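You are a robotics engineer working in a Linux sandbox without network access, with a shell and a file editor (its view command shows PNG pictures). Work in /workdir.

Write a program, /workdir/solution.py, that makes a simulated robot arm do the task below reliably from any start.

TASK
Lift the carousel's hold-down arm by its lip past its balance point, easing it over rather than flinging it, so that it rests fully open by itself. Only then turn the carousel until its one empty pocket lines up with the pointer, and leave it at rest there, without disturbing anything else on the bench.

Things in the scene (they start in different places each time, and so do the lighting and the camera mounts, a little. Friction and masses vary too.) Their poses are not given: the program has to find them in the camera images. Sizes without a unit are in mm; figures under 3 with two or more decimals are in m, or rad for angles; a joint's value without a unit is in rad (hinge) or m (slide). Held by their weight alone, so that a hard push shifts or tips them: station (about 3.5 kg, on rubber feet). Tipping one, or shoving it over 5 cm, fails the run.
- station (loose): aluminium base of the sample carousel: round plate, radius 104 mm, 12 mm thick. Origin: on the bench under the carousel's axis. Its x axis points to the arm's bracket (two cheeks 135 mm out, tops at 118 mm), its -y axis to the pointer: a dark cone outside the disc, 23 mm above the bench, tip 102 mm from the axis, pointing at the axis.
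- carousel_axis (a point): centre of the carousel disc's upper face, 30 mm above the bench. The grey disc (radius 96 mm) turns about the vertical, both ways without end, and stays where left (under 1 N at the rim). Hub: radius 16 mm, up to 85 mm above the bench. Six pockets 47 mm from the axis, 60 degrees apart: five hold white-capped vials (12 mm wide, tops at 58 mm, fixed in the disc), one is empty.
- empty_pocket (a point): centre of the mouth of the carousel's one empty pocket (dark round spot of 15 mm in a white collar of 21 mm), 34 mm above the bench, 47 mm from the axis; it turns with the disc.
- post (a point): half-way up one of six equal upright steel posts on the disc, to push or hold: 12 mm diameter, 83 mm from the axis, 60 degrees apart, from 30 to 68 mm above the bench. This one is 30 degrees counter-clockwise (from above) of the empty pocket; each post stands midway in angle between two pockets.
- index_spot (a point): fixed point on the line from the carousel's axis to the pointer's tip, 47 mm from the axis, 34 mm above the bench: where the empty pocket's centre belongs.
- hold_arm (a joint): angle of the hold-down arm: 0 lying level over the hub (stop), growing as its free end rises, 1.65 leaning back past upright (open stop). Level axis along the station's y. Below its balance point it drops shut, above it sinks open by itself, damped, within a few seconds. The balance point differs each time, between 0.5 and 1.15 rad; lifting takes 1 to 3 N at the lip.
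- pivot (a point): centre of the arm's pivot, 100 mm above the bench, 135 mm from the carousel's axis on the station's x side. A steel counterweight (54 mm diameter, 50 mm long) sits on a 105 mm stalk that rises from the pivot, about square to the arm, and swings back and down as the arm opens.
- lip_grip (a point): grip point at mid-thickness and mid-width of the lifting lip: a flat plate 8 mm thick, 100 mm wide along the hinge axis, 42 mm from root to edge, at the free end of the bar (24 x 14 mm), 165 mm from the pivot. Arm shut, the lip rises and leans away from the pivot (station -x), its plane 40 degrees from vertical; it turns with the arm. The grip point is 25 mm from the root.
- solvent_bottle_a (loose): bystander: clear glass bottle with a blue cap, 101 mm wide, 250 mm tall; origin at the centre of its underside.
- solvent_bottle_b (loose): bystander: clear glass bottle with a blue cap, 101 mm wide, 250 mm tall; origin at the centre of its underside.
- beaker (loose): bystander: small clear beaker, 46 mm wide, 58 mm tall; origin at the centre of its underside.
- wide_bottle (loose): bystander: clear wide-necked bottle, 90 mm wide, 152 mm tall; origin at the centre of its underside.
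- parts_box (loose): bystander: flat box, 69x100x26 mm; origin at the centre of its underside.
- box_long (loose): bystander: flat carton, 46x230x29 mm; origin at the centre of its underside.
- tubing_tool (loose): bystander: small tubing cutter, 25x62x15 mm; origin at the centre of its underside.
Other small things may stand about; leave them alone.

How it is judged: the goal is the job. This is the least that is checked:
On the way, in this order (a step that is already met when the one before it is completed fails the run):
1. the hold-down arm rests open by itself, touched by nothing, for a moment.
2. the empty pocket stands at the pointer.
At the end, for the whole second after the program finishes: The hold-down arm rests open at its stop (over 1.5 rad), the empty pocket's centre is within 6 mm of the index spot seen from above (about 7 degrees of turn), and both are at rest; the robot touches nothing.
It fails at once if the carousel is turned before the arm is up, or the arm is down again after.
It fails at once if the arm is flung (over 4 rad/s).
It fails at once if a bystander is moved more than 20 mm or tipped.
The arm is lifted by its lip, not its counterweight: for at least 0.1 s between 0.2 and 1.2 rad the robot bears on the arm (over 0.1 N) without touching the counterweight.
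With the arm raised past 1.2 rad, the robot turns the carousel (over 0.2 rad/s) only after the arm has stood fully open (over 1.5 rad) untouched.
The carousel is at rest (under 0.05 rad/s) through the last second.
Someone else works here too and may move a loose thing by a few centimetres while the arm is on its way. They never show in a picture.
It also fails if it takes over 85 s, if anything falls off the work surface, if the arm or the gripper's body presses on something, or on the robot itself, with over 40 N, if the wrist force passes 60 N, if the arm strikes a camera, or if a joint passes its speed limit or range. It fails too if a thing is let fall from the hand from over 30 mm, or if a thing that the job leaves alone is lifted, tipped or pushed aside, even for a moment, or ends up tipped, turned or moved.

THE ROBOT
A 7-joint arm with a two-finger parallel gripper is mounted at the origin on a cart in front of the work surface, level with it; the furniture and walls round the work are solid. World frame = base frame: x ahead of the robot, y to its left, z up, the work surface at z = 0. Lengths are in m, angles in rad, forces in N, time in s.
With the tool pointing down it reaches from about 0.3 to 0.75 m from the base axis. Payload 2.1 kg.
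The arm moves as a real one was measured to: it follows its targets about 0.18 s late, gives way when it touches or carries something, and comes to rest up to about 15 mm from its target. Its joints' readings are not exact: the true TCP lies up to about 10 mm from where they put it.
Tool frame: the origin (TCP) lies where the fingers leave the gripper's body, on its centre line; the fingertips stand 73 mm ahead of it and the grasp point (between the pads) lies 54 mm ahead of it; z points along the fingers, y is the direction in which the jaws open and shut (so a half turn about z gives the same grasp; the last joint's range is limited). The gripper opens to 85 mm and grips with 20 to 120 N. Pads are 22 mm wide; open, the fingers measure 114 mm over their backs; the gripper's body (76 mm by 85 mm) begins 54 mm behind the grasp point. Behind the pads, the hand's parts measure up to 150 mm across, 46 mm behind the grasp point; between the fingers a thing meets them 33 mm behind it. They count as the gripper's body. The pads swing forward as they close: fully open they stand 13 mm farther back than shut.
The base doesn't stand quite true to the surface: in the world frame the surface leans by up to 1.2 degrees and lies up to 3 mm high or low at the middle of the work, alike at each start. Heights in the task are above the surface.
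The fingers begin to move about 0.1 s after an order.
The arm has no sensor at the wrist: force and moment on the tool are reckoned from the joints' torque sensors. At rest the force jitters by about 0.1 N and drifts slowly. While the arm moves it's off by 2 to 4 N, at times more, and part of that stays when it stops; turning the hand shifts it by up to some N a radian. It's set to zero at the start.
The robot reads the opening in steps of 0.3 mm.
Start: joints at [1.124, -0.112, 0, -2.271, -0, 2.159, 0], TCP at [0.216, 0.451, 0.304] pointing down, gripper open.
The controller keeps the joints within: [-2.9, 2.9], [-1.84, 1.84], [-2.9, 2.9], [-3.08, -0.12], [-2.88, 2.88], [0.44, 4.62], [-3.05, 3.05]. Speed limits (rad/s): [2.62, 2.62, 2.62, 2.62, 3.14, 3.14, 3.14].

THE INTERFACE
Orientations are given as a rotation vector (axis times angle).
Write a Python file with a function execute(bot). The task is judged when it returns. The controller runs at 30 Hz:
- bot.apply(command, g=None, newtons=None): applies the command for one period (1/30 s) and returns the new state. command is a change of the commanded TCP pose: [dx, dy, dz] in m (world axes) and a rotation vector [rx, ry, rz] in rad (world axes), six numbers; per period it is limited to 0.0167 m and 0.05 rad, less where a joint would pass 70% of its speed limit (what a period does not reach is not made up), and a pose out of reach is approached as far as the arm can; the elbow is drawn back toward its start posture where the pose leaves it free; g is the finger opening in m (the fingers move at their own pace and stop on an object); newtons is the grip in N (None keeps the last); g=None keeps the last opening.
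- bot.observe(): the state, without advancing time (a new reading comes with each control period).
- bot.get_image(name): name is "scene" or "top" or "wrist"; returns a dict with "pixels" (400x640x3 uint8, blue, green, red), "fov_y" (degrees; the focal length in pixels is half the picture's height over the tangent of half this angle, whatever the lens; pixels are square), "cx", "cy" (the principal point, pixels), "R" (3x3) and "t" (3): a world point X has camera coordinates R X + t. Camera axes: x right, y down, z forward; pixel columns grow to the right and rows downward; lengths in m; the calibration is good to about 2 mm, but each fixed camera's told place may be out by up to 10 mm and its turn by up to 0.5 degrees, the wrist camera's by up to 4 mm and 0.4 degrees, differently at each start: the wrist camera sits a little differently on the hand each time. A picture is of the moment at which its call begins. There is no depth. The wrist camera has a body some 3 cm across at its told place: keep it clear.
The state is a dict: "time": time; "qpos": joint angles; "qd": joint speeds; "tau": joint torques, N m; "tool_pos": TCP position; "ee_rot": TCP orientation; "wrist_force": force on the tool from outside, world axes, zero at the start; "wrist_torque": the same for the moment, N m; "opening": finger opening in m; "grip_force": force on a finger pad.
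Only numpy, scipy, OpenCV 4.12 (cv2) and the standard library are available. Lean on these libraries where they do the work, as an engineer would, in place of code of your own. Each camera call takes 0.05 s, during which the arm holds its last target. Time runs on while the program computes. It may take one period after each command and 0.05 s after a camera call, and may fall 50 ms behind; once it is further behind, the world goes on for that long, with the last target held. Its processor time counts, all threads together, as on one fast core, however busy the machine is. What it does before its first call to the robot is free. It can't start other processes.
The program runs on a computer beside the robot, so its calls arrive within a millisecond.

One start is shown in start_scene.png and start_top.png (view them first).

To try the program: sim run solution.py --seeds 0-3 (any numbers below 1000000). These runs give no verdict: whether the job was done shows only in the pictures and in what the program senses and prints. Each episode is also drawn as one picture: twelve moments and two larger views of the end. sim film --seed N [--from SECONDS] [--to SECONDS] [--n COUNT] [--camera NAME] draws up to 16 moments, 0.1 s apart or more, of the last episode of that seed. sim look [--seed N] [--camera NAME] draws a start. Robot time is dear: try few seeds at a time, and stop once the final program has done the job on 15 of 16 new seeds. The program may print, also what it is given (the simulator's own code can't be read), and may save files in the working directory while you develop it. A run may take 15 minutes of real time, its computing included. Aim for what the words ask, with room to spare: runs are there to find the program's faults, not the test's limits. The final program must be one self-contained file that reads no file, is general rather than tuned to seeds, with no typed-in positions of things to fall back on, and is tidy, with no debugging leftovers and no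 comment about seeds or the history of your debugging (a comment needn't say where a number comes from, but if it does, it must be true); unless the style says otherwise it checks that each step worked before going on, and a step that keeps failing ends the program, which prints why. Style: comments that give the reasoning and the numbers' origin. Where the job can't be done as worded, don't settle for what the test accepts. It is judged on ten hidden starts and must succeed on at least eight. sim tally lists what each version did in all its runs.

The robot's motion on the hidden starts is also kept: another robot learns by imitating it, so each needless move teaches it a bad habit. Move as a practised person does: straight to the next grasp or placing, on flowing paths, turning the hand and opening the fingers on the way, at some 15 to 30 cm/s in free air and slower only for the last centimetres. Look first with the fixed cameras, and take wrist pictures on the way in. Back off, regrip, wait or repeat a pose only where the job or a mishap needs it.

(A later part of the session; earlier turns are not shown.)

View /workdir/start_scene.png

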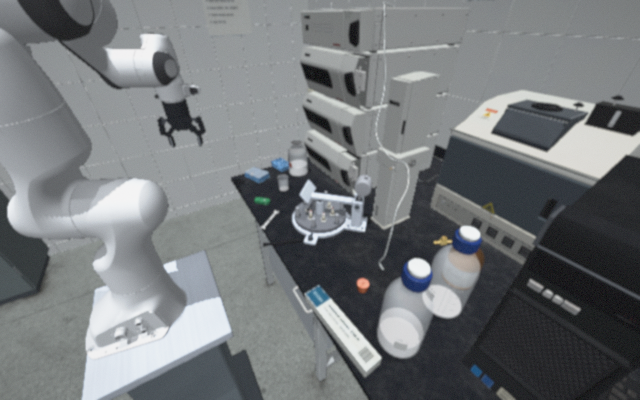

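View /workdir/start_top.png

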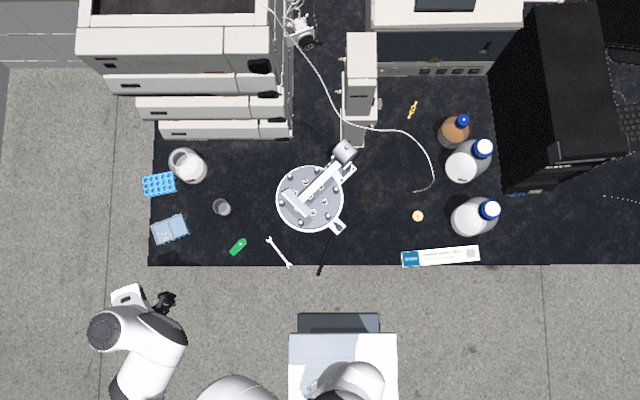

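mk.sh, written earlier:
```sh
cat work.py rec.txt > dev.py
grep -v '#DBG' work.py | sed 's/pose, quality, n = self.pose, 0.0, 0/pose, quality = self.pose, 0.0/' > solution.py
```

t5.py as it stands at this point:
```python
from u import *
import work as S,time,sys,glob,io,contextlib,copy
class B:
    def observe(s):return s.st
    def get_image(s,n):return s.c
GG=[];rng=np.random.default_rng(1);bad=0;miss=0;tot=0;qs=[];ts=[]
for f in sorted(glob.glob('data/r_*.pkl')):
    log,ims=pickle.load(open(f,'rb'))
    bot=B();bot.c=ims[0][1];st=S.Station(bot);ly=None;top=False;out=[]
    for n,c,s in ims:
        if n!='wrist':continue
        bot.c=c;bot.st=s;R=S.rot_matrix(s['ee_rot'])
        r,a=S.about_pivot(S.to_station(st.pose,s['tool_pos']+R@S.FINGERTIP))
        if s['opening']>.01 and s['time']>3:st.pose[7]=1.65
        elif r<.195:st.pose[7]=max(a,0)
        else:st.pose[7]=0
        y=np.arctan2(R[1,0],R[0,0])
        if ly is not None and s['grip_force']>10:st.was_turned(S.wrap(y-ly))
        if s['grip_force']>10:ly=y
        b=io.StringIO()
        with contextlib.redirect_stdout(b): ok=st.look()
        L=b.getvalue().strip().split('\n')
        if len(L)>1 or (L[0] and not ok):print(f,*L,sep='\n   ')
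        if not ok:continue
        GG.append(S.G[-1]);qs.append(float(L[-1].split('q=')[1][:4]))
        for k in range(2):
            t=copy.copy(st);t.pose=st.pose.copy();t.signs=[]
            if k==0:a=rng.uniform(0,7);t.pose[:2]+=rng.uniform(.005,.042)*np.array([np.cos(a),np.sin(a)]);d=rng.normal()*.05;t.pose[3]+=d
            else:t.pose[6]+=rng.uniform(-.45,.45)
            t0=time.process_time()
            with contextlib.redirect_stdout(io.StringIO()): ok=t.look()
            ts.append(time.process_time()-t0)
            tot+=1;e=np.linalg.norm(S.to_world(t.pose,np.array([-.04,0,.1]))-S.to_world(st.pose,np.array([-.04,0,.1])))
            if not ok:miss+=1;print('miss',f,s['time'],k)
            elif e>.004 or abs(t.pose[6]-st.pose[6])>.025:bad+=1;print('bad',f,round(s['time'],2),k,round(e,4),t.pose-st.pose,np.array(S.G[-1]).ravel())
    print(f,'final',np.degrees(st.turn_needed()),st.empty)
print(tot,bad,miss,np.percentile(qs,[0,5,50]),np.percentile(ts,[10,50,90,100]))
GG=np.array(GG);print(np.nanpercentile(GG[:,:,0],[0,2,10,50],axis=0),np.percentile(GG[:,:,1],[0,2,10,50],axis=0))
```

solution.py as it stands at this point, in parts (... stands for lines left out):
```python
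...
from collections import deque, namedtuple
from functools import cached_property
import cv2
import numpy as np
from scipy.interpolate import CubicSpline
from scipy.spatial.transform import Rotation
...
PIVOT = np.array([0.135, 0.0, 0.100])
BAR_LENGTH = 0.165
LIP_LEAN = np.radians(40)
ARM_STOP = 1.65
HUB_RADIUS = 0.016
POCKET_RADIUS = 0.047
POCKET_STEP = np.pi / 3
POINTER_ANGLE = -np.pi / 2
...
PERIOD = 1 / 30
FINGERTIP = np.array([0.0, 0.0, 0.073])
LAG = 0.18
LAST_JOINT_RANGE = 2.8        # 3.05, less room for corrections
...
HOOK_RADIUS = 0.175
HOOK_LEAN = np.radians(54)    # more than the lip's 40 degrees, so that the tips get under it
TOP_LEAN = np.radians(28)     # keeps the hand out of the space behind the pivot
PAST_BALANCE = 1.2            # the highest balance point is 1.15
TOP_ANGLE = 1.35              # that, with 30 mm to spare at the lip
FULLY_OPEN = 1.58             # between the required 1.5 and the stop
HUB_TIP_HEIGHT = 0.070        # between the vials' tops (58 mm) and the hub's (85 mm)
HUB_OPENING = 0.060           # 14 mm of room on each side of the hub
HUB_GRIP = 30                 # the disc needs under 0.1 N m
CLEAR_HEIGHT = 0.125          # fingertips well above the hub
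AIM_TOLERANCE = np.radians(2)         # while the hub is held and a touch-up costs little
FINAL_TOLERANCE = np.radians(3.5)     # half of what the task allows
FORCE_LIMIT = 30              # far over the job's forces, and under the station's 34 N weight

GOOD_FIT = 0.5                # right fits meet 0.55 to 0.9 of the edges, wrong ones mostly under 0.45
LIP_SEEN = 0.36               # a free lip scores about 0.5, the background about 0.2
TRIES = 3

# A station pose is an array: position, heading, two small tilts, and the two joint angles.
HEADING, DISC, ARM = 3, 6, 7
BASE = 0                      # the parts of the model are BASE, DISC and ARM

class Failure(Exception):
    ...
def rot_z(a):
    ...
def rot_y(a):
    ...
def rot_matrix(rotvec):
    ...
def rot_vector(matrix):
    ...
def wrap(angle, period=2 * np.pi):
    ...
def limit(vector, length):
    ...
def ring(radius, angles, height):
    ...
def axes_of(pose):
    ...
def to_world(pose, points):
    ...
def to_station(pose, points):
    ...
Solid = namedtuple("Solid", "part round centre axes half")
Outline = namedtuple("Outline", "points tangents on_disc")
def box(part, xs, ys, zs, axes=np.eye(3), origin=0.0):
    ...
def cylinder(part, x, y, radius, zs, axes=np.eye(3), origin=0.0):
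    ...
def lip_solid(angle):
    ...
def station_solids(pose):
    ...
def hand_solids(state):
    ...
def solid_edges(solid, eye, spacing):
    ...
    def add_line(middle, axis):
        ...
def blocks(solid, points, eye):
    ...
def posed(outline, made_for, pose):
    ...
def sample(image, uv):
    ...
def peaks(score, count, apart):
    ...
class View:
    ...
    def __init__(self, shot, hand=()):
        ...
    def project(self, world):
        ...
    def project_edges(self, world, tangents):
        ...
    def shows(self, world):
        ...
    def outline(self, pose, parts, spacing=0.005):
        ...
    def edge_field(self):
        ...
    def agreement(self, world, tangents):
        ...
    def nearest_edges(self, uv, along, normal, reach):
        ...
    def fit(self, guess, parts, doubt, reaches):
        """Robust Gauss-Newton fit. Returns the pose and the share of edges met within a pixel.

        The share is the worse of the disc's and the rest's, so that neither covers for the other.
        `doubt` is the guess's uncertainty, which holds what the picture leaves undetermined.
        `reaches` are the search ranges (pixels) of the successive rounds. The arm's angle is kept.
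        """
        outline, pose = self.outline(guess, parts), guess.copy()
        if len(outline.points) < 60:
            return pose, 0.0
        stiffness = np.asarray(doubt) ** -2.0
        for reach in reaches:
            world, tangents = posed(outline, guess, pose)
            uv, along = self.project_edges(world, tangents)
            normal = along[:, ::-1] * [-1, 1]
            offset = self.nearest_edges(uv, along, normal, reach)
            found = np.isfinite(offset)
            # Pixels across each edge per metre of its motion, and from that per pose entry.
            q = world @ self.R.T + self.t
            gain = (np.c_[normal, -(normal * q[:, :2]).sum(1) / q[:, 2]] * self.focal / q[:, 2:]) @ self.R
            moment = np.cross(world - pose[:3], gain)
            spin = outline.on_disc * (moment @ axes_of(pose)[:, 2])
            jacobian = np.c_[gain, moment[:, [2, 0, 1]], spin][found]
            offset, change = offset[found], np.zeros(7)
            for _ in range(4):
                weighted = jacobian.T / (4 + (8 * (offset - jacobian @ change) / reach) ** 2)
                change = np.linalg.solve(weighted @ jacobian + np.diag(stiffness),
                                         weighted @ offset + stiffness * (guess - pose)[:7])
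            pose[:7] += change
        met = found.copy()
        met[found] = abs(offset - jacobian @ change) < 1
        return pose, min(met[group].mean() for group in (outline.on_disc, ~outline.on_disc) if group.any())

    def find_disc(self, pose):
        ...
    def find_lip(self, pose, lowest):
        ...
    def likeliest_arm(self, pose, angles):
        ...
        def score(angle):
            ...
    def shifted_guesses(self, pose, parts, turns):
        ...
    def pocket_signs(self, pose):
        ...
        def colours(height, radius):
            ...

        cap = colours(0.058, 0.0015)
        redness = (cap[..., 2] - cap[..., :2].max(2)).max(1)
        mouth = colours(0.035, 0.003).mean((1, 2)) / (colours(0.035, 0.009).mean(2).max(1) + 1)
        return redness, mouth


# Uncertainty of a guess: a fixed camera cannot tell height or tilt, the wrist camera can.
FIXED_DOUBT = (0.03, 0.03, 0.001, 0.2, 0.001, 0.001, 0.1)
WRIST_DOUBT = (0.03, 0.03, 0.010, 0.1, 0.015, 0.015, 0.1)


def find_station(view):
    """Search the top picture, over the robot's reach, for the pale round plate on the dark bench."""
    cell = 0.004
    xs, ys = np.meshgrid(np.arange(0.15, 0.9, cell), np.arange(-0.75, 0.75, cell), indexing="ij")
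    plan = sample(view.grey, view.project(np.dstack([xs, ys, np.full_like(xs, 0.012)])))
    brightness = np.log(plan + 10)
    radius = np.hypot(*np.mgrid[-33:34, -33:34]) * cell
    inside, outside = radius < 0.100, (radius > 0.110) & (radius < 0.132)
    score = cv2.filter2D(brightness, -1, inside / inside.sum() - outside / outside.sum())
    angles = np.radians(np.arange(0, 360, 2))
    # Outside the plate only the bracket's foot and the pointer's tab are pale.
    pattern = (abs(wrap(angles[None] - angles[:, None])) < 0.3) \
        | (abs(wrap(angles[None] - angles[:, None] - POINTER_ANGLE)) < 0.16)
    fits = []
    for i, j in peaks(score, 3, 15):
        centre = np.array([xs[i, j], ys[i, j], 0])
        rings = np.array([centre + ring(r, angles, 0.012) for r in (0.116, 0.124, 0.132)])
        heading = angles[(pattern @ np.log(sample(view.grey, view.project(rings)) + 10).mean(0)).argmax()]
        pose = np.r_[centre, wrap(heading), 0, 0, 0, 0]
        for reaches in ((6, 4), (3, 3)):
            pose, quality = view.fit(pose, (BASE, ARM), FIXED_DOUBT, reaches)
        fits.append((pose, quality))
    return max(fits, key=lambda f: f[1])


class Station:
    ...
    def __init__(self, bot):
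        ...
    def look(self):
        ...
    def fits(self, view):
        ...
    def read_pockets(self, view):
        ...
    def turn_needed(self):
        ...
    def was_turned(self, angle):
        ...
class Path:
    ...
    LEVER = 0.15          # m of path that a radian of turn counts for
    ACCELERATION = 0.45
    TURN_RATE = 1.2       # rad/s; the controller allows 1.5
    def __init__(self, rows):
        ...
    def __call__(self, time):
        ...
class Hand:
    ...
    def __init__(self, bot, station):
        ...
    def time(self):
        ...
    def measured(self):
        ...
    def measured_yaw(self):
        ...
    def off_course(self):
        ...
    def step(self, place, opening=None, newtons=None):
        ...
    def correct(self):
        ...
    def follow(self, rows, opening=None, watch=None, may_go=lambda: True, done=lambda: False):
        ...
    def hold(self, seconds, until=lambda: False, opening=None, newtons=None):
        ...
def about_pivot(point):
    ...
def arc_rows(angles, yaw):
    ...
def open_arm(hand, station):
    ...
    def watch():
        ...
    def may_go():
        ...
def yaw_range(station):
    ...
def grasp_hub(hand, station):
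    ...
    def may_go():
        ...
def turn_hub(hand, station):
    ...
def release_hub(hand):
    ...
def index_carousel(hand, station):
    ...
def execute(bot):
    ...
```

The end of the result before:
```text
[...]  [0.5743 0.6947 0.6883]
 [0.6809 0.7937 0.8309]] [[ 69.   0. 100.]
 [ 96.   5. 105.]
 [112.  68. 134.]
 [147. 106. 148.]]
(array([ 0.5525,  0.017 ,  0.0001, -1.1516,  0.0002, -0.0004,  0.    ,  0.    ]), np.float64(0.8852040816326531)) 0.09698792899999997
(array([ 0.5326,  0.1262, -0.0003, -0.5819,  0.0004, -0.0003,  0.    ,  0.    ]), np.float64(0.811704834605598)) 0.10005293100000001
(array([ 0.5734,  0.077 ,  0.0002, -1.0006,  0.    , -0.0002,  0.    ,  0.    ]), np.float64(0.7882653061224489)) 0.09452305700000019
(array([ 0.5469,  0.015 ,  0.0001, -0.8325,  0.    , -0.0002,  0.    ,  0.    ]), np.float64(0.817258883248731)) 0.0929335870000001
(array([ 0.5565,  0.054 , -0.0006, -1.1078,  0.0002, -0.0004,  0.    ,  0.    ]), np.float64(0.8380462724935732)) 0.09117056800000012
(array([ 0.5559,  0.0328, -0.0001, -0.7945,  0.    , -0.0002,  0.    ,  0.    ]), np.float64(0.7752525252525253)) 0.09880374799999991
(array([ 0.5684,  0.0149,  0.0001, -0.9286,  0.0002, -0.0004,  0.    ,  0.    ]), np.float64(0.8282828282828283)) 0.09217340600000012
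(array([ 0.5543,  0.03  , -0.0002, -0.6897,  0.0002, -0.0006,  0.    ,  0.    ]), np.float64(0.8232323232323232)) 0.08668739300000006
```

```bash
cd /workdir; python3 - <<'E'
s=open('work.py').read()
def rep(a,b):
    global s
    assert s.count(a)==1,a
    s=s.replace(a,b)
s=''.join(l for l in s.splitlines(True) if '#TMP' not in l)
a=s.index("GOOD_FIT = 0.4");b=s.index("LIP_SEEN =")
s=s[:a]+'''SURE_FIT = 0.5                # right fits meet 0.5 to 0.9 of the edges, near misses a little less
GOOD_FIT = 0.4                # plainly wrong ones about 0.2
'''+s[b:]
a=s.index("        for n, (pose, quality) in enumerate");b=s.index("    def fits(")
s=s[:a]+'''        best = 0.0
        for number, (pose, quality) in enumerate(self.fits(view)):
            print("look %.2f q=%.2f n=%d" % (state["time"], quality, number), pose.round(4))  #DBG
            if quality > best:
                best, best_pose = quality, pose
            if best > (GOOD_FIT if number else SURE_FIT):     # a doubtful fit gets one rival
                self.pose, self.seen_at = best_pose, state["time"]
                self.read_pockets(view)
                return True
        return False

'''+s[b:]
open('work.py','w').write(s)
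E
printf '%s\n' "cat work.py rec.txt > dev.py" "grep -v '#DBG' work.py > solution.py" > mk.sh; sh mk.sh
sed -n '/^_turn=/,$p' inj.txt > inj2.txt; (cat work.py; echo; cat inj2.txt rec.txt) > dev2.py; sim run dev2.py --seeds 6 | grep -v "tip r"; cat solution.py
```

```text
seed 6: ran (18.0 s)
  peaks (forces smoothed over 0.04 s; joint_speed as a share of its limit): {'wrist_N': 11.51, 'joint_speed': 0.37}
  printed:
    look 0.92 q=0.88 n=0 [ 0.5736  0.015   0.0125 -0.9298  0.0054 -0.0284 -0.3457  0.    ]
    look 1.20 q=0.80 n=0 [ 0.5762  0.0177  0.0125 -0.9467  0.0087 -0.0452 -0.3203  0.    ]
    look 1.48 q=0.78 n=0 [ 0.5775  0.0196  0.0112 -0.9434  0.0088 -0.0483 -0.3196  0.    ]
    look 1.77 q=0.73 n=0 [ 0.5782  0.0214  0.0096 -0.9386  0.0098 -0.0487 -0.3196  0.    ]
    look 2.05 q=0.72 n=0 [ 0.5779  0.0224  0.0076 -0.9354  0.0107 -0.0477 -0.3177  0.    ]
    look 2.33 q=0.70 n=0 [ 0.5773  0.0227  0.0066 -0.9333  0.0132 -0.0477 -0.3168  0.    ]
    look 2.62 q=0.71 n=0 [ 0.5768  0.0224  0.0061 -0.9328  0.0143 -0.0475 -0.3152  0.    ]
    look 2.90 q=0.71 n=0 [ 0.5763  0.022   0.0057 -0.9315  0.015  -0.0478 -0.317   0.    ]
    look 3.18 q=0.66 n=0 [ 0.5758  0.0218  0.0055 -0.9307  0.0167 -0.0486 -0.3169  0.    ]
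    look 3.47 q=0.68 n=0 [ 0.5756  0.0217  0.0054 -0.9311  0.017  -0.048  -0.3171  0.    ]
    look 3.75 q=0.70 n=0 [ 0.5756  0.0215  0.0055 -0.931   0.0172 -0.0475 -0.3193  0.    ]
    look 4.03 q=0.72 n=0 [ 0.5758  0.0211  0.0053 -0.9324  0.0151 -0.046  -0.3184  0.0627]
    look 4.32 q=0.66 n=0 [ 0.5763  0.0206  0.0053 -0.9376  0.0108 -0.044  -0.3182  0.2867]
    look 4.60 q=0.72 n=0 [ 0.5766  0.0199  0.0058 -0.9386  0.0097 -0.0438 -0.3195  0.4837]
    look 4.88 q=0.70 n=0 [ 0.5768  0.0188  0.0064 -0.9387  0.0086 -0.0425 -0.3194  0.6389]
       lip 1.44 0.09
    look 5.17 q=0.72 n=0 [ 0.5771  0.0174  0.0063 -0.9402  0.0068 -0.0422 -0.3189  0.8565]
       lip 1.24 0.09
    look 5.45 q=0.77 n=0 [ 0.5773  0.0162  0.0065 -0.9432  0.005  -0.0433 -0.3214  1.0598]
       lip 1.42 0.16
    look 5.73 q=0.66 n=0 [ 0.5772  0.0151  0.0058 -0.9436  0.0066 -0.0392 -0.3207  1.2151]
       lip 1.67 0.62
    look 6.22 q=0.67 n=0 [ 0.5768  0.0145  0.0054 -0.9459  0.0034 -0.0349 -0.3187  1.65  ]
    look 6.50 q=0.65 n=0 [ 0.5765  0.0132  0.0054 -0.9491 -0.0021 -0.0379 -0.3171  1.65  ]
    look 6.78 q=0.62 n=0 [ 0.5753  0.0115  0.0066 -0.9511 -0.0023 -0.0344 -0.3181  1.65  ]
    look 7.07 q=0.65 n=0 [ 0.5741  0.0116  0.0063 -0.9496 -0.0051 -0.0317 -0.3179  1.65  ]
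    look 7.35 q=0.56 n=0 [ 0.5735  0.0127  0.0065 -0.9477 -0.003  -0.0341 -0.3185  1.65  ]
    look 7.63 q=0.55 n=0 [ 0.5731  0.0134  0.0063 -0.9465 -0.0018 -0.0331 -0.3164  1.65  ]
       pregrip [-0.      0.0002  0.0029 -0.0022 -0.0011 -0.0019] [ 0.0003 -0.0002  0.0671]
    look 8.18 q=0.49 n=0 [ 0.5728  0.0142  0.0061 -0.9434 -0.0011 -0.036  -0.3202  1.65  ]
    look 8.18 q=0.48 n=1 [ 0.5729  0.0142  0.0061 -0.9435 -0.0011 -0.0363 -0.3199  1.65  ]
       turn needed -2.298 1 [-0.0005  0.0007  0.0028 -0.003   0.0005 -0.0002] [-1.6  1.6  1.4] -0.6461911312709395
    look 10.90 q=0.64 n=0 [ 0.5744  0.0106  0.0064 -0.9498 -0.0094 -0.0268 -2.5978  1.65  ]
       turn needed -0.020 1 [-0.0001  0.0012  0.0027 -0.0149  0.0041 -0.012 ] [-6.5 -9.2  2.9] 1.5636850868359164
    look 12.98 q=0.12 n=0 [ 0.5749  0.0093  0.0055 -0.94   -0.0022 -0.0282 -2.6126  1.65  ]
    look 12.98 q=0.67 n=1 [ 0.5749  0.0092  0.0059 -0.9401 -0.0027 -0.0299 -2.4247  1.65  ]
    look 13.33 q=0.68 n=0 [ 0.575   0.0093  0.006  -0.9402 -0.0046 -0.0296 -2.424   1.65  ]
    look 13.62 q=0.69 n=0 [ 0.575   0.0096  0.0063 -0.9419 -0.0066 -0.0269 -2.4193  1.65  ]
    look 13.90 q=0.67 n=0 [ 0.5749  0.0102  0.0063 -0.9407 -0.0079 -0.0233 -2.4185  1.65  ]
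       pregrip [-0.0007  0.0001  0.001   0.0026 -0.0014  0.0064] [0.0005 0.0003 0.069 ]
    look 14.48 q=0.62 n=0 [ 0.5749  0.0108  0.0063 -0.9423 -0.01   -0.0224 -2.4174  1.65  ]
       turn needed -0.201 1 [ 0.0021  0.0005  0.0011  0.0022 -0.0089  0.0071] [-1.7 -8.4 -4.5] 1.4689948390307035
    look 15.40 q=0.56 n=0 [ 0.5748  0.0104  0.0063 -0.9404 -0.009  -0.0245 -2.6078  1.65  ]
       turn needed -0.010 1 [ 0.0024  0.0005  0.0012  0.0008 -0.0087 -0.0097] [-7.4 -8.2  6.2] 1.6590249264385923
    look 16.55 q=0.67 n=0 [ 0.5747  0.0088  0.0061 -0.9416 -0.0049 -0.0257 -2.6197  1.65  ]
    Done: the arm is open and the empty pocket is 0.1 degrees from the pointer.
    /workdir/data/r_88613.pkl
seed 6 drawn, picture: /workdir/pics/film_16_6.png
1 run
"""Open the carousel's hold-down arm, then turn its empty pocket to the pointer.

The shut fingers hook under the lip and carry it round the pivot. They do not pinch it: a
hand that turned with the lip would end up leaning over the bracket, where tall instruments
stand. The disc is then turned by its hub, like a knob, which takes one grasp for any angle.

All poses come from fitting a box-and-cylinder model of the station to the pictures' edges.
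Paths are laid out in the station's frame, and the wrist camera keeps measuring that frame,
which cancels most of the joints' reading error and follows a station that is moved.
"""
from collections import deque, namedtuple
from functools import cached_property

import cv2
import numpy as np
from scipy.interpolate import CubicSpline
from scipy.spatial.transform import Rotation

cv2.setNumThreads(1)

# Station, in its own frame (m, rad), from the task's description.
PIVOT = np.array([0.135, 0.0, 0.100])
BAR_LENGTH = 0.165
LIP_LEAN = np.radians(40)
ARM_STOP = 1.65
HUB_RADIUS = 0.016
POCKET_RADIUS = 0.047
POCKET_STEP = np.pi / 3
POINTER_ANGLE = -np.pi / 2

# Robot, from the task's description.
PERIOD = 1 / 30
FINGERTIP = np.array([0.0, 0.0, 0.073])
LAG = 0.18
LAST_JOINT_RANGE = 2.8        # 3.05, less room for corrections

# The lip's underside lies 168 to 199 mm from the pivot. The tips run nearer its root, since
# too deep only puts them under the bar while too shallow drops the arm.
HOOK_RADIUS = 0.175
HOOK_LEAN = np.radians(54)    # more than the lip's 40 degrees, so that the tips get under it
TOP_LEAN = np.radians(28)     # keeps the hand out of the space behind the pivot
PAST_BALANCE = 1.2            # the highest balance point is 1.15
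TOP_ANGLE = 1.35              # that, with 30 mm to spare at the lip
FULLY_OPEN = 1.58             # between the required 1.5 and the stop
HUB_TIP_HEIGHT = 0.070        # between the vials' tops (58 mm) and the hub's (85 mm)
HUB_OPENING = 0.060           # 14 mm of room on each side of the hub
HUB_GRIP = 30                 # the disc needs under 0.1 N m
CLEAR_HEIGHT = 0.125          # fingertips well above the hub
AIM_TOLERANCE = np.radians(2)         # while the hub is held and a touch-up costs little
FINAL_TOLERANCE = np.radians(3.5)     # half of what the task allows
FORCE_LIMIT = 30              # far over the job's forces, and under the station's 34 N weight

SURE_FIT = 0.5                # right fits meet 0.5 to 0.9 of the edges, near misses a little less
GOOD_FIT = 0.4                # plainly wrong ones about 0.2
LIP_SEEN = 0.36               # a free lip scores about 0.5, the background about 0.2
TRIES = 3

# A station pose is an array: position, heading, two small tilts, and the two joint angles.
HEADING, DISC, ARM = 3, 6, 7
BASE = 0                      # the parts of the model are BASE, DISC and ARM


class Failure(Exception):
    """The job cannot go on; the message says why."""


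def rot_z(a):
    c, s = np.cos(a), np.sin(a)
    return np.array([[c, -s, 0], [s, c, 0], [0, 0, 1.0]])


def rot_y(a):
    c, s = np.cos(a), np.sin(a)
    return np.array([[c, 0, s], [0, 1.0, 0], [-s, 0, c]])


def rot_matrix(rotvec):
    return Rotation.from_rotvec(rotvec).as_matrix()


def rot_vector(matrix):
    return Rotation.from_matrix(matrix).as_rotvec()


def wrap(angle, period=2 * np.pi):
    return (angle + period / 2) % period - period / 2


def limit(vector, length):
    return vector * min(1.0, length / (np.linalg.norm(vector) + 1e-12))


def ring(radius, angles, height):
    return np.stack([radius * np.cos(angles), radius * np.sin(angles),
                     np.full(np.shape(angles), height)], -1)


def axes_of(pose):
    return rot_matrix([pose[4], pose[5], 0]) @ rot_z(pose[HEADING])


def to_world(pose, points):
    return points @ axes_of(pose).T + pose[:3]


def to_station(pose, points):
    return (points - pose[:3]) @ axes_of(pose)


# ---------------------------------------------------------------- model

Solid = namedtuple("Solid", "part round centre axes half")
Outline = namedtuple("Outline", "points tangents on_disc on_box")


def box(part, xs, ys, zs, axes=np.eye(3), origin=0.0):
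    span = np.array([xs, ys, zs])
    return Solid(part, False, origin + axes @ span.mean(1), axes, np.ptp(span, axis=1) / 2)


def cylinder(part, x, y, radius, zs, axes=np.eye(3), origin=0.0):
    solid = box(part, (x - radius, x + radius), (y - radius, y + radius), zs, axes, origin)
    return solid._replace(round=True)


def lip_solid(angle):
    """The lip, shrunk by 0.8 mm all round because its edges are rounded."""
    return box(ARM, (-0.0032, 0.0032), (-0.0492, 0.0492), (0.0008, 0.0412),
               rot_y(angle - LIP_LEAN), PIVOT + rot_y(angle) @ [-BAR_LENGTH, 0, 0])


def station_solids(pose):
    """The station. Sizes the task does not give were measured in wrist pictures."""
    arm = rot_y(pose[ARM])
    solids = [
        cylinder(BASE, 0, 0, 0.104, (0.002, 0.012)),                        # plate
        cylinder(BASE, 0, 0, 0.096, (0.016, 0.030)),                        # disc
        cylinder(BASE, 0, 0, HUB_RADIUS, (0.030, 0.085)),                   # hub
        box(BASE, (-0.020, 0.020), (-0.140, -0.090), (0.002, 0.012)),       # pointer's tab
        box(BASE, (0.080, 0.170), (-0.037, 0.037), (0.002, 0.0125)),        # bracket's foot
        box(BASE, (0.120, 0.151), (0.020, 0.028), (0.012, 0.118)),          # cheeks
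        box(BASE, (0.120, 0.151), (-0.028, -0.020), (0.012, 0.118)),
        box(ARM, (-BAR_LENGTH, 0), (-0.012, 0.012), (-0.007, 0.007), arm, PIVOT),   # bar
        lip_solid(pose[ARM]),
        cylinder(ARM, 0.008, 0, 0.027, (0.051, 0.101), arm, PIVOT),         # counterweight
    ]
    pockets = pose[DISC] + POCKET_STEP * np.arange(6)
    solids += [cylinder(DISC, x, y, 0.006, (0.030, 0.068))                  # posts
               for x, y, _ in ring(0.083, pockets + POCKET_STEP / 2, 0)]
    solids += [cylinder(DISC, x, y, 0.0105, (0.030, 0.034))                 # collars
               for x, y, _ in ring(POCKET_RADIUS, pockets, 0)]
    return solids


def hand_solids(state):
    """Generous boxes round the fingers and their linkage, which hide part of a wrist picture."""
    axes, origin, gap = rot_matrix(state["ee_rot"]), state["tool_pos"], state["opening"] / 2
    return [box(None, (-0.013, 0.013), (gap - 0.004, gap + 0.019), (0, 0.074), axes, origin),
            box(None, (-0.013, 0.013), (-gap - 0.019, -gap + 0.004), (0, 0.074), axes, origin),
            box(None, (-0.017, 0.017), (-0.075, 0.075), (-0.05, 0.034), axes, origin)]


def solid_edges(solid, eye, spacing):
    """Points and tangents along a solid's outline as seen from the eye."""
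    half, eye = solid.half, (eye - solid.centre) @ solid.axes
    points, tangents = [], []

    def add_line(middle, axis):
        count = max(2, int(2 * half[axis] / spacing))
        along = np.tile(np.eye(3)[axis], (count, 1))
        points.append(middle + along * half[axis] * ((2 * np.arange(count) + 1) / count - 1)[:, None])
        tangents.append(along)

    if solid.round:
        angles = np.linspace(0, 2 * np.pi, max(10, int(2 * np.pi * half[0] / spacing)), False)
        rim = ring(1.0, angles, 0)
        for end in (-1, 1):
            seen = (rim @ eye > half[0]) | (end * eye[2] > half[2])
            points.append(rim[seen] * half[0] + [0, 0, end * half[2]])
            tangents.append(ring(1.0, angles[seen] + np.pi / 2, 0))
        distance = np.hypot(eye[0], eye[1])
        if distance > half[0] and half[2] > 0.01:
            for side in (-1, 1):
                graze = np.arctan2(eye[1], eye[0]) + side * np.arccos(half[0] / distance)
                add_line(ring(half[0], graze, 0), 2)
    else:
        for axis in range(3):
            m, n = (axis + 1) % 3, (axis + 2) % 3
            for sm, sn in ((-1, -1), (-1, 1), (1, -1), (1, 1)):
                if (sm * eye[m] > half[m]) != (sn * eye[n] > half[n]):
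                    middle = np.zeros(3)
                    middle[m], middle[n] = sm * half[m], sn * half[n]
                    add_line(middle, axis)
    if not points:
        return np.empty((0, 3)), np.empty((0, 3))
    return np.vstack(points) @ solid.axes.T + solid.centre, np.vstack(tangents) @ solid.axes.T


def blocks(solid, points, eye):
    """Which points' lines of sight to the eye pass through the solid."""
    start = ((points - solid.centre) @ solid.axes).T
    ray = ((eye - points) @ solid.axes).T + 1e-12
    half = solid.half[:, None] + 0.0003     # edges flush with its faces are no edges
    t0, t1 = (-half - start) / ray, (half - start) / ray
    enter, leave = np.minimum(t0, t1).max(0), np.maximum(t0, t1).min(0)
    if solid.round:
        a, b = (ray[:2] ** 2).sum(0), (start[:2] * ray[:2]).sum(0)
        root = np.sqrt(np.maximum(b * b - a * ((start[:2] ** 2).sum(0) - half[0] ** 2), 0))
        enter, leave = np.maximum(enter, (-b - root) / a), np.minimum(leave, (-b + root) / a)
    return np.minimum(leave, 1) > np.maximum(enter, 0)


def posed(outline, made_for, pose):
    """World points and tangents of an outline that was made for a nearby pose."""
    turn, axes = rot_z(pose[DISC] - made_for[DISC]), axes_of(pose)
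    points, tangents = (np.where(outline.on_disc[:, None], v @ turn.T, v) @ axes.T
                        for v in (outline.points, outline.tangents))
    return points + pose[:3], tangents


# ---------------------------------------------------------------- vision

def sample(image, uv):
    uv = np.ascontiguousarray(uv, np.float32)
    return cv2.remap(image, uv, None, cv2.INTER_LINEAR, borderMode=cv2.BORDER_REPLICATE)


def peaks(score, count, apart):
    """(row, column) of the highest separate maxima of a map."""
    top = score >= cv2.dilate(score, np.ones((2 * apart + 1,) * 2, np.uint8))
    return np.argwhere(top)[np.argsort(-score[top])[:count]]


class View:
    """One calibrated picture, and the measurements that can be made in it."""

    def __init__(self, shot, hand=()):
        self.pixels, self.hand = shot["pixels"], hand
        self.grey = cv2.cvtColor(self.pixels, cv2.COLOR_BGR2GRAY).astype(np.float32)
        self.R, self.t = np.asarray(shot["R"]), np.asarray(shot["t"])
        self.eye = -self.R.T @ self.t
        self.focal = len(self.grey) / 2 / np.tan(np.radians(shot["fov_y"]) / 2)
        self.centre = np.array([shot["cx"], shot["cy"]])

    def project(self, world):
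        q = world @ self.R.T + self.t
        return q[..., :2] / np.maximum(q[..., 2:], 1e-3) * self.focal + self.centre

    def project_edges(self, world, tangents):
        uv = self.project(world)
        along = self.project(world + 1e-4 * tangents) - uv
        return uv, along / (np.linalg.norm(along, axis=-1, keepdims=True) + 1e-12)

    def shows(self, world):
< truncated lines 307-521 >
...me"]
                self.read_pockets(view)
                return True
        return False

    def fits(self, view):
        """Fits to a wrist picture, cheapest first, since the robot stalls while the program thinks."""
        reaches = (10, 7, 5, 3, 3)
        if np.isfinite(self.seen_at):
            yield view.fit(self.pose, (BASE, DISC), WRIST_DOUBT, reaches)
        # Something has moved: find the base anew, helped by the arm if it is shut, then the disc.
        parts = (BASE, ARM) if self.pose[ARM] == 0 else (BASE,)
        for turns in ([0.0], np.arange(-0.2, 0.21, 0.05)):
            for guess in view.shifted_guesses(self.pose, parts, turns):
                pose, _ = view.fit(guess, parts, WRIST_DOUBT, reaches)
                yield view.fit(view.find_disc(pose), (BASE, DISC), WRIST_DOUBT, reaches[2:])

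    def read_pockets(self, view):
        """Tell the empty pocket from all the views so far that were steep enough to show the dots."""
        eye = to_station(self.pose, view.eye)
        if eye[2] < 1.2 * np.hypot(eye[0], eye[1]):
            return
        self.signs.append(view.pocket_signs(self.pose))
        redness, mouth = np.ma.median(np.ma.masked_invalid(self.signs), 0).filled(np.nan)
        # Dots measure 40 to 130 and bare disc about 0; an empty mouth is under 0.4 of its collar.
        seen_empty, maybe_empty = (redness < 12) & (mouth < 0.5), ~(redness > 22)
        for candidates in (seen_empty, maybe_empty):
            if candidates.sum() == 1:
                self.empty = candidates.argmax()
                return

    def turn_needed(self):
        """The shorter turn that brings the empty pocket to the pointer."""
        return wrap(POINTER_ANGLE - self.pose[DISC] - self.empty * POCKET_STEP)

    def was_turned(self, angle):
        self.pose[DISC] += angle
        self.signs = []


# ---------------------------------------------------------------- motion

class Path:
    """A smooth timed path through rows of (fingertip x, y, z, lean, yaw, speed)."""

    LEVER = 0.15          # m of path that a radian of turn counts for
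    ACCELERATION = 0.45
    TURN_RATE = 1.2       # rad/s; the controller allows 1.5

    def __init__(self, rows):
        rows = np.array(rows, float)
        steps = np.diff(rows[:, :5], axis=0) * [1, 1, 1, self.LEVER, self.LEVER]
        knots = np.r_[0, np.cumsum(np.linalg.norm(steps, axis=1) + 1e-6)]
        self.curve = CubicSpline(knots, rows[:, :5], bc_type="natural")
        self.lengths = np.linspace(0, knots[-1], 400)
        middle = (self.lengths[1:] + self.lengths[:-1]) / 2
        turning = np.linalg.norm(self.curve(middle, 1)[:, 3:], axis=1) + 1e-9
        speed = np.min([np.interp(middle, knots, rows[:, 5]), self.TURN_RATE / turning,
                        np.sqrt(2 * self.ACCELERATION * np.minimum(middle, knots[-1] - middle))], 0)
        self.times = np.r_[0, np.cumsum(np.diff(self.lengths) / speed)]
        self.duration = self.times[-1]

    def __call__(self, time):
        return self.curve(np.interp(time, self.times, self.lengths))


class Hand:
    """Drives the fingertips to places in the station's frame.

    A place is (x, y, z, lean, yaw): the hand points down, is turned by yaw, and then leans
    away from the bracket.
    """

    def __init__(self, bot, station):
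        self.bot, self.station = bot, station
        self.state = bot.observe()
        self.frame = station.pose.copy()      # follows the station's pose without jumps
        self.sent = self.state["tool_pos"].copy(), rot_matrix(self.state["ee_rot"])
        tip, axes = self.measured()
        self.place = np.r_[to_station(self.frame, tip), 0, self.measured_yaw()]
        self.history = deque([(self.time, tip, axes)], maxlen=30)
        self.error = np.zeros(6)              # position and attitude, against one lag ago
        self.push = np.zeros(6)               # proportional and ...
        self.trim = np.zeros(6)               # ... integral corrections of that error
        self.holding = False                  # whether the hub is in the grip

    @property
    def time(self):
        return self.bot.observe()["time"]

    def measured(self):
        axes = rot_matrix(self.state["ee_rot"])
        return self.state["tool_pos"] + axes @ FINGERTIP, axes

    def measured_yaw(self):
        side = axes_of(self.frame).T @ self.measured()[1][:, 0]
        return np.arctan2(side[1], side[0])

    def off_course(self):
        """How far the paths' frame is from the station's pose; infinite if that is out of date."""
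        if self.time - self.station.seen_at > 0.7:
            return np.inf
        gap = self.station.pose - self.frame
        return np.linalg.norm(gap[:3]) + 0.1 * abs(gap[HEADING])

    def step(self, place, opening=None, newtons=None):
        """One control period toward a place."""
        self.place = np.array(place, float)
        if not self.holding:
            gap = self.station.pose - self.frame
            self.frame += np.r_[limit(0.18 * gap[:3], 0.003), limit(0.12 * gap[3:6], 0.01), 0, 0]
        tip = to_world(self.frame, self.place[:3])
        axes = axes_of(self.frame) @ rot_y(-place[3]) @ rot_z(place[4]) @ np.diag([1, -1, -1])
        self.history.append((self.time, tip, axes))

        # Steps stay within the controller's limits, so that self.sent is its true target.
        correction = self.push + self.trim
        axes = rot_matrix(correction[3:]) @ axes
        move = limit(tip + correction[:3] - axes @ FINGERTIP - self.sent[0], 0.016)
        turn = limit(rot_vector(axes @ self.sent[1].T), 0.048)
        self.sent = self.sent[0] + move, rot_matrix(turn) @ self.sent[1]
        self.state = self.bot.apply(np.r_[move, turn], g=opening, newtons=newtons)
        self.correct()
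        force = np.linalg.norm(self.state["wrist_force"])
        if force > FORCE_LIMIT:
            raise Failure(f"the hand met an unexpected force of {force:.0f} N")

    def correct(self):
        """Work against the joints' friction, which leaves the arm up to 15 mm off its target."""
        times, tips, attitudes = zip(*self.history)
        tip, axes = self.measured()
        errors = np.c_[np.array(tips) - tip, rot_vector(np.array(attitudes) @ axes.T)]
        self.error = np.array([np.interp(self.state["time"] - LAG - PERIOD, times, e) for e in errors.T])
        if self.holding:
            # The hub fixes where the hand is: give way to it rather than shove the station.
            # The yaw is integrated only at rest, or it would wind up and overshoot.
            at_rest = abs(errors[-1, 5] - self.error[5]) < 0.005
            proportional, integral = [-0.7, -0.7, 0, 0, 0, 0.5], [0, 0, 0, 0, 0, 3.0 * at_rest]
        else:
            proportional, integral = [0.5, 0.5, 0.5, 0, 0, 0], 2.5
        self.push += 0.3 * (self.error * proportional - self.push)
        self.trim += PERIOD * self.error * integral
        self.trim = np.r_[limit(self.trim[:3], 0.02), limit(self.trim[3:], 0.06)]

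    def follow(self, rows, opening=None, watch=None, may_go=lambda: True, done=lambda: False):
        """Run from here through the rows of a Path, calling watch() a few times a second.

        The hand eases to a halt while may_go() is false, and for good once done() is true.
        """
        path = Path([(*self.place, rows[0][5]), *rows])
        clock, rate = 0.0, 1.0
        last = watched = moving = self.time
        while clock < path.duration and not (done() and rate < 0.2):
            now = self.time
            rate += 0.35 * ((may_go() and not done()) - rate)
            clock += rate * np.clip(now - last, PERIOD, 0.09)     # makes up for a picture's time
            last = now
            if rate > 0.2:
                moving = now
            elif now - moving > 5:
                raise Failure("the hand could not be lined up with the station in the wrist pictures")
            self.step(path(clock), opening)
            if watch and self.time - watched > 0.27:
                watched = self.time
                watch()

    def hold(self, seconds, until=lambda: False, opening=None, newtons=None):
        """Stay in place until the condition is met, for at most so long."""
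        end = self.time + seconds
        while self.time < end and not until():
            self.step(self.place, opening, newtons)


# ---------------------------------------------------------------- the job

def about_pivot(point):
    """Radius and arm angle of a point in the station's frame."""
    x, _, z = point - PIVOT
    return np.hypot(x, z), np.arctan2(z, -x)


def arc_rows(angles, yaw):
    """Rows along the lip's arc: slow where the tips meet the lip, then about 0.7 rad/s."""
    return [(*(PIVOT + rot_y(angle) @ [-HOOK_RADIUS, 0, 0]),
             np.interp(angle, (0, TOP_ANGLE), (HOOK_LEAN, TOP_LEAN)), yaw,
             np.interp(angle, (0, 0.3, 1.0, TOP_ANGLE), (0.045, 0.13, 0.13, 0.08))) for angle in angles]


def open_arm(hand, station):
    """Hook the lip, ease it past its balance point, and see the arm come to its stop."""
    # With the camera to one side of the lip, the disc stays in view throughout.
    yaw = np.copysign(np.pi / 2, hand.place[4])
    # A flat way in, over the posts' tops (68 mm) and under the lip's edge (130 mm).
    way_in = [(-0.220, 0, 0.160, 0.8 * HOOK_LEAN, yaw, 0.28),
              (-0.120, 0, 0.116, HOOK_LEAN, yaw, 0.12),
              (-0.075, 0, 0.098, HOOK_LEAN, yaw, 0.065),
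              (-0.051, 0, 0.093, HOOK_LEAN, yaw, 0.045)]
    lift = arc_rows([0.015, 0.1, *np.linspace(0.25, TOP_ANGLE, 7)], yaw)
    free_angle = 0.0      # the arm's angle once it has been seen to run ahead of the fingers

    def watch():
        nonlocal free_angle
        radius, angle = about_pivot(to_station(station.pose, hand.measured()[0]))
        hooked = radius < HOOK_RADIUS + 0.02 and hand.place[0] > way_in[-1][0]
        station.pose[ARM] = free_angle or (max(angle, 0) if hooked else 0)
        station.look()
        if hooked and angle > 0.5:
            ahead = np.clip(angle + 0.2, PAST_BALANCE, FULLY_OPEN)
            free_angle = station.view.find_lip(station.pose, ahead) or free_angle

    def may_go():
        """The nearer the lip, the surer the station's place must be: someone may have moved it."""
        gap = about_pivot(hand.place[:3])[0] - HOOK_RADIUS
        return not 0.003 < gap < 0.1 or hand.off_course() < 0.005 + 0.2 * gap

    rows = way_in + lift
    for _ in range(TRIES):
        hand.follow(rows, 0.0, watch, may_go, done=lambda: free_angle > 0)
        deadline = hand.time + 5      # it sinks open "within a few seconds"
        while free_angle < FULLY_OPEN and hand.time < deadline:
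            hand.hold(0.1)
            watch()
        # If the lip never showed clearly, the arm is shut, on the fingers, or open in poor light.
        finger_angle = about_pivot(hand.place[:3])[1]
        arm_angle = ARM_STOP if free_angle >= FULLY_OPEN else \
            station.view.likeliest_arm(station.pose, (0, finger_angle, ARM_STOP))
        station.pose[ARM], free_angle = arm_angle, 0.0
        if arm_angle == ARM_STOP:
            return
        if arm_angle == 0:
            print("The arm is still shut; hooking the lip again.")
            rows = way_in + lift
        else:
            print("The arm has not sunk open; easing it further.")
            rows = arc_rows(np.linspace(finger_angle, max(TOP_ANGLE, finger_angle + 0.08), 5)[1:], yaw)
    raise Failure("the hold-down arm would not rest open")


def yaw_range(station):
    """The yaws over the hub that the last joint allows.

    With the hand pointing down, that joint's angle is the hand's bearing from the robot's base
    less its yaw in the world.
    """
    middle = wrap(np.arctan2(station.pose[1], station.pose[0]) - station.pose[HEADING])
    return middle - LAST_JOINT_RANGE, middle + LAST_JOINT_RANGE


def grasp_hub(hand, station):
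    """Come down on the hub and close on it; tell whether it is in the grip."""
    x, _, z, lean, yaw = start = hand.place
    if station.empty is not None:     # wind the wrist up on the way, if the turn needs the room
        turn, (low, high) = station.turn_needed(), yaw_range(station)
        yaw = np.clip(yaw, low - min(turn, 0), high - max(turn, 0))
    rows = [(0, 0, HUB_TIP_HEIGHT, 0, yaw, 0.055)]
    if z > 0.18:                      # from the lip: back away from the upright bar, then down
        rows = [(0.42 * x, 0, 0.17 + 0.7 * (z - 0.17), 0.5 * lean, 0.7 * start[4] + 0.3 * yaw, 0.25),
                (0.04 * x, 0, 0.165, 0.07 * lean, 0.1 * start[4] + 0.9 * yaw, 0.20),
                (0, 0, 0.110, 0, yaw, 0.10), *rows]

    def may_go():
        return not 0.09 < hand.place[2] < 0.12 or hand.off_course() + np.hypot(*hand.error[:2]) < 0.010

    hand.follow(rows, HUB_OPENING, station.look, may_go)
    hand.hold(1.0, lambda: hand.state["opening"] < 2 * HUB_RADIUS + 0.006, 0.0, HUB_GRIP)
    hand.holding = True
    hand.hold(0.6, lambda: hand.state["grip_force"] > 0.7 * HUB_GRIP)
    return abs(hand.state["opening"] - 2 * HUB_RADIUS) < 0.005


def turn_hub(hand, station):
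    """Turn the held hub until the pictures put the empty pocket at the pointer."""
    for _ in range(TRIES + 1):
        station.look()
        if station.empty is None:
            return
        before = hand.place[4] - hand.error[5]
        low, high = yaw_range(station)
        goal = np.clip(before + station.turn_needed(), low - 0.05, high + 0.05)
        if abs(goal - before) < AIM_TOLERANCE:
            return
        hand.follow([(*hand.place[:4], goal, 0.25)])
        hand.hold(LAG + 0.1)
        hand.hold(0.4, lambda: abs(hand.error[5]) < 0.012)
        station.was_turned(goal - hand.error[5] - before)


def release_hub(hand):
    """Open the fingers and rise clear, to where the wrist camera sees most of the disc."""
    hand.hold(1.0, lambda: hand.state["opening"] > 2 * HUB_RADIUS + 0.008, HUB_OPENING)
    hand.holding = False
    hand.follow([(0, 0, CLEAR_HEIGHT, *hand.place[3:], 0.2)])
    hand.hold(LAG)


def index_carousel(hand, station):
    """Turn the empty pocket to the pointer, let go, and check that it stands there."""
    for _ in range(TRIES):
        if grasp_hub(hand, station):
            turn_hub(hand, station)
        else:
            print("The fingers missed the hub.")
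        release_hub(hand)
        if any(station.look() for _ in range(TRIES)) and station.empty is not None:
            if abs(station.turn_needed()) < FINAL_TOLERANCE:
                return
    raise Failure("the empty pocket could not be seen to stand at the pointer")


def execute(bot):
    try:
        station = Station(bot)
        hand = Hand(bot, station)
        open_arm(hand, station)
        index_carousel(hand, station)
        print(f"Done: the arm is open and the empty pocket is "
              f"{np.degrees(abs(station.turn_needed())):.1f} degrees from the pointer.")
    except Failure as reason:
        print(f"Stopped: {reason}.")
```

```bash
cd /workdir; python3 - <<'E'
s=open('work.py').read()
def rep(a,b):
    global s
    assert s.count(a)==1,a
    s=s.replace(a,b)
rep('''        met = found.copy()
        met[found] = abs(offset - jacobian @ change) < 1
''','''        # Close up, the model's own error (rounded edges, about 0.7 mm) is more than a pixel.
        met = found.copy()
        met[found] = abs(offset - jacobian @ change) < np.maximum(1, 0.0007 * self.focal / q[found, 2])
''')
rep("and the share of edges met within a pixel.","and the share of the model's edges met.")
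rep('''def wrap(angle, period=2 * np.pi):
    return (angle + period / 2) % period - period / 2''','''def wrap(angle):
    return (angle + np.pi) % (2 * np.pi) - np.pi''')
rep('''        self.place = np.r_[to_station(self.frame, tip), 0, self.measured_yaw()]
''','''        side = axes_of(self.frame).T @ axes[:, 0]
        self.place = np.r_[to_station(self.frame, tip), 0, np.arctan2(side[1], side[0])]
''')
rep('''    def measured_yaw(self):
        side = axes_of(self.frame).T @ self.measured()[1][:, 0]
        return np.arctan2(side[1], side[0])

''','')
rep('''    def measured(self):
''','''    def measured(self):
        """The fingertips' position and the hand's axes, as the joints read."""
''')
rep('''        deadline = hand.time + 5      # it sinks open "within a few seconds"
''','''        free_angle = min(free_angle, PAST_BALANCE)    # one glimpse in passing is no proof
        deadline = hand.time + 5                      # it sinks open "within a few seconds"
''')
rep("            hand.hold(0.1)\n","            hand.hold(0.05)\n")
rep("LIP_SEEN = 0.36 ","LIP_SEEN = 0.38 ")
rep("scores about 0.5, the background about 0.2","scores 0.45 to 0.65, the background up to 0.25")
rep("# Dots measure 40 to 130 and bare disc about 0; an empty mouth is under 0.4 of its collar.","# Dots measure about 30 to 130, bare disc about 0; an empty mouth is a third as bright\n        # as its collar.")
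open('work.py','w').write(s)
t=open('t5.py').read().replace("GG.append(S.G[-1]);","").replace(",np.array(S.G[-1]).ravel()","");t=t[:t.index("GG=np.array(GG)")]
open('t5.py','w').write(t)
E
sh mk.sh; OMP_NUM_THREADS=1 OPENBLAS_NUM_THREADS=1 python3 t5.py | grep -v "^   look\|pkl$"; grep -n "print\|DBG\|TMP" solution.py; python3 -m pyflakes solution.py 2>&1 | head
```

```text
data/r_15901.pkl final 0.18717962221471526 3
bad data/r_22197.pkl 15.26 0 0.0018 [ 0.      0.     -0.0002 -0.0408 -0.0017  0.0003  0.0377  0.    ]
data/r_22197.pkl final 1.944696792861724 1
bad data/r_22401.pkl 0.92 0 0.0044 [-0.0005  0.0017  0.0036 -0.0035 -0.0015 -0.0242  0.0058  0.    ]
bad data/r_22401.pkl 1.2 0 0.0031 [ 0.0003  0.0001 -0.0001  0.0704  0.0029 -0.0057 -0.0678  0.    ]
bad data/r_22401.pkl 6.25 0 0.0044 [ 0.0017  0.0001 -0.0036 -0.0084 -0.0056  0.0015 -0.0139  0.    ]
data/r_22401.pkl final 11.079798489659968 3
bad data/r_25635.pkl 0.9 0 0.0033 [ 0.0005 -0.      0.0007  0.0734 -0.0032 -0.0112 -0.0715  0.    ]
data/r_25635.pkl final 0.02861981957348075 2
bad data/r_31799.pkl 1.98 0 0.0028 [-0.0001  0.0001  0.0002 -0.07   -0.0004 -0.0003  0.0708  0.    ]
data/r_31799.pkl final 1.9642440982752902 1
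bad data/r_88613.pkl 0.92 0 0.004 [ 0.0002  0.0006  0.0014  0.0864 -0.0031 -0.0126 -0.0834  0.    ]
bad data/r_88613.pkl 1.48 0 0.0031 [-0.0001  0.0001  0.     -0.0767 -0.0003  0.0012  0.0767  0.    ]
bad data/r_88613.pkl 15.4 0 0.0024 [-0.      0.     -0.      0.0575 -0.0002 -0.0009 -0.0573  0.    ]
bad data/r_88613.pkl 16.55 0 0.0045 [ 0.      0.0001 -0.0002 -0.1187  0.0023 -0.002   0.1183  0.    ]
data/r_88613.pkl final 0.12510372236070164 1
468 10 0 [0.53 0.56 0.7 ] [0.0279 0.0822 0.1036 0.3044]
700:            print("The arm is still shut; hooking the lip again.")
703:            print("The arm has not sunk open; easing it further.")
771:            print("The fingers missed the hub.")
785:        print(f"Done: the arm is open and the empty pocket is "
788:        print(f"Stopped: {reason}.")
```

```bash
cd /workdir; python3 - <<'E'
s=open('work.py').read()
a=s.index("# Uncertainty of a guess");b=s.index("def find_station")
s=s[:a]+'''# Uncertainty of a guess. The top camera cannot tell height or tilt; the wrist camera can.
# Some wrist pictures show only round parts: a turn seen there must go to the disc, not the heading.
FIXED_DOUBT = (0.03, 0.03, 0.001, 0.2, 0.001, 0.001, 0.3)
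WRIST_DOUBT = (0.03, 0.03, 0.010, 0.02, 0.015, 0.015, 0.3)


'''+s[b:]
open('work.py','w').write(s)
E
sh mk.sh; OMP_NUM_THREADS=1 OPENBLAS_NUM_THREADS=1 python3 t5.py | grep "final\|^[0-9]"; sim run solution.py --seeds 100-107
```

```text
data/r_15901.pkl final 0.18828284623976618 3
data/r_22197.pkl final 2.5182525352037985 1
data/r_22401.pkl final 11.082973960297698 3
data/r_25635.pkl final 0.02575443840297828 2
data/r_31799.pkl final 1.9721920147789898 1
data/r_88613.pkl final 0.10977902586000589 1
468 13 0 [0.53 0.56 0.7 ] [0.0292 0.0862 0.1564 0.5068]
seed 100: ran (12.91 s, 0.16 s of it while the program computed)
  peaks (forces smoothed over 0.04 s; joint_speed as a share of its limit): {'wrist_N': 7.92, 'joint_speed': 0.42}
  printed:
    Done: the arm is open and the empty pocket is 0.0 degrees from the pointer.
seed 101: ran (13.17 s)
  peaks (forces smoothed over 0.04 s; joint_speed as a share of its limit): {'wrist_N': 12.96, 'joint_speed': 0.37}
  printed:
    Done: the arm is open and the empty pocket is 0.1 degrees from the pointer.
seed 102: ran (13.55 s, 0.05 s of it while the program computed)
  peaks (forces smoothed over 0.04 s; joint_speed as a share of its limit): {'wrist_N': 10.88, 'joint_speed': 0.38}; upsets: ['station was moved 26 mm at 2.0 s']
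  printed:
    Done: the arm is open and the empty pocket is 0.2 degrees from the pointer.
seed 103: ran (13.78 s)
  peaks (forces smoothed over 0.04 s; joint_speed as a share of its limit): {'wrist_N': 8.5, 'joint_speed': 0.37}; upsets: ['station was moved 18 mm at 1.8 s']
  printed:
    Done: the arm is open and the empty pocket is 0.4 degrees from the pointer.
seed 104: ran (12.6 s)
  peaks (forces smoothed over 0.04 s; joint_speed as a share of its limit): {'wrist_N': 11.71, 'joint_speed': 0.37}
  printed:
    Done: the arm is open and the empty pocket is 0.1 degrees from the pointer.
seed 105: ran (13.7 s)
  peaks (forces smoothed over 0.04 s; joint_speed as a share of its limit): {'wrist_N': 9.5, 'joint_speed': 0.36}; upsets: ['station was moved 29 mm at 2.0 s']
  printed:
    Done: the arm is open and the empty pocket is 0.3 degrees from the pointer.
seed 106: ran (12.68 s)
  peaks (forces smoothed over 0.04 s; joint_speed as a share of its limit): {'wrist_N': 7.84, 'joint_speed': 0.37}
  printed:
    Done: the arm is open and the empty pocket is 0.2 degrees from the pointer.
seed 107: ran (13.32 s)
  peaks (forces smoothed over 0.04 s; joint_speed as a share of its limit): {'wrist_N': 8.18, 'joint_speed': 0.37}
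  printed:
    Done: the arm is open and the empty pocket is 0.3 degrees from the pointer.
seed 100 drawn, picture: /workdir/pics/film_24_100.png
seed 101 drawn, picture: /workdir/pics/film_24_101.png
seed 102 drawn, picture: /workdir/pics/film_24_102.png
seed 103 drawn, picture: /workdir/pics/film_24_103.png
seed 104 drawn, picture: /workdir/pics/film_24_104.png
seed 105 drawn, picture: /workdir/pics/film_24_105.png
seed 106 drawn, picture: /workdir/pics/film_24_106.png
seed 107 drawn, picture: /workdir/pics/film_24_107.png
8 run
```

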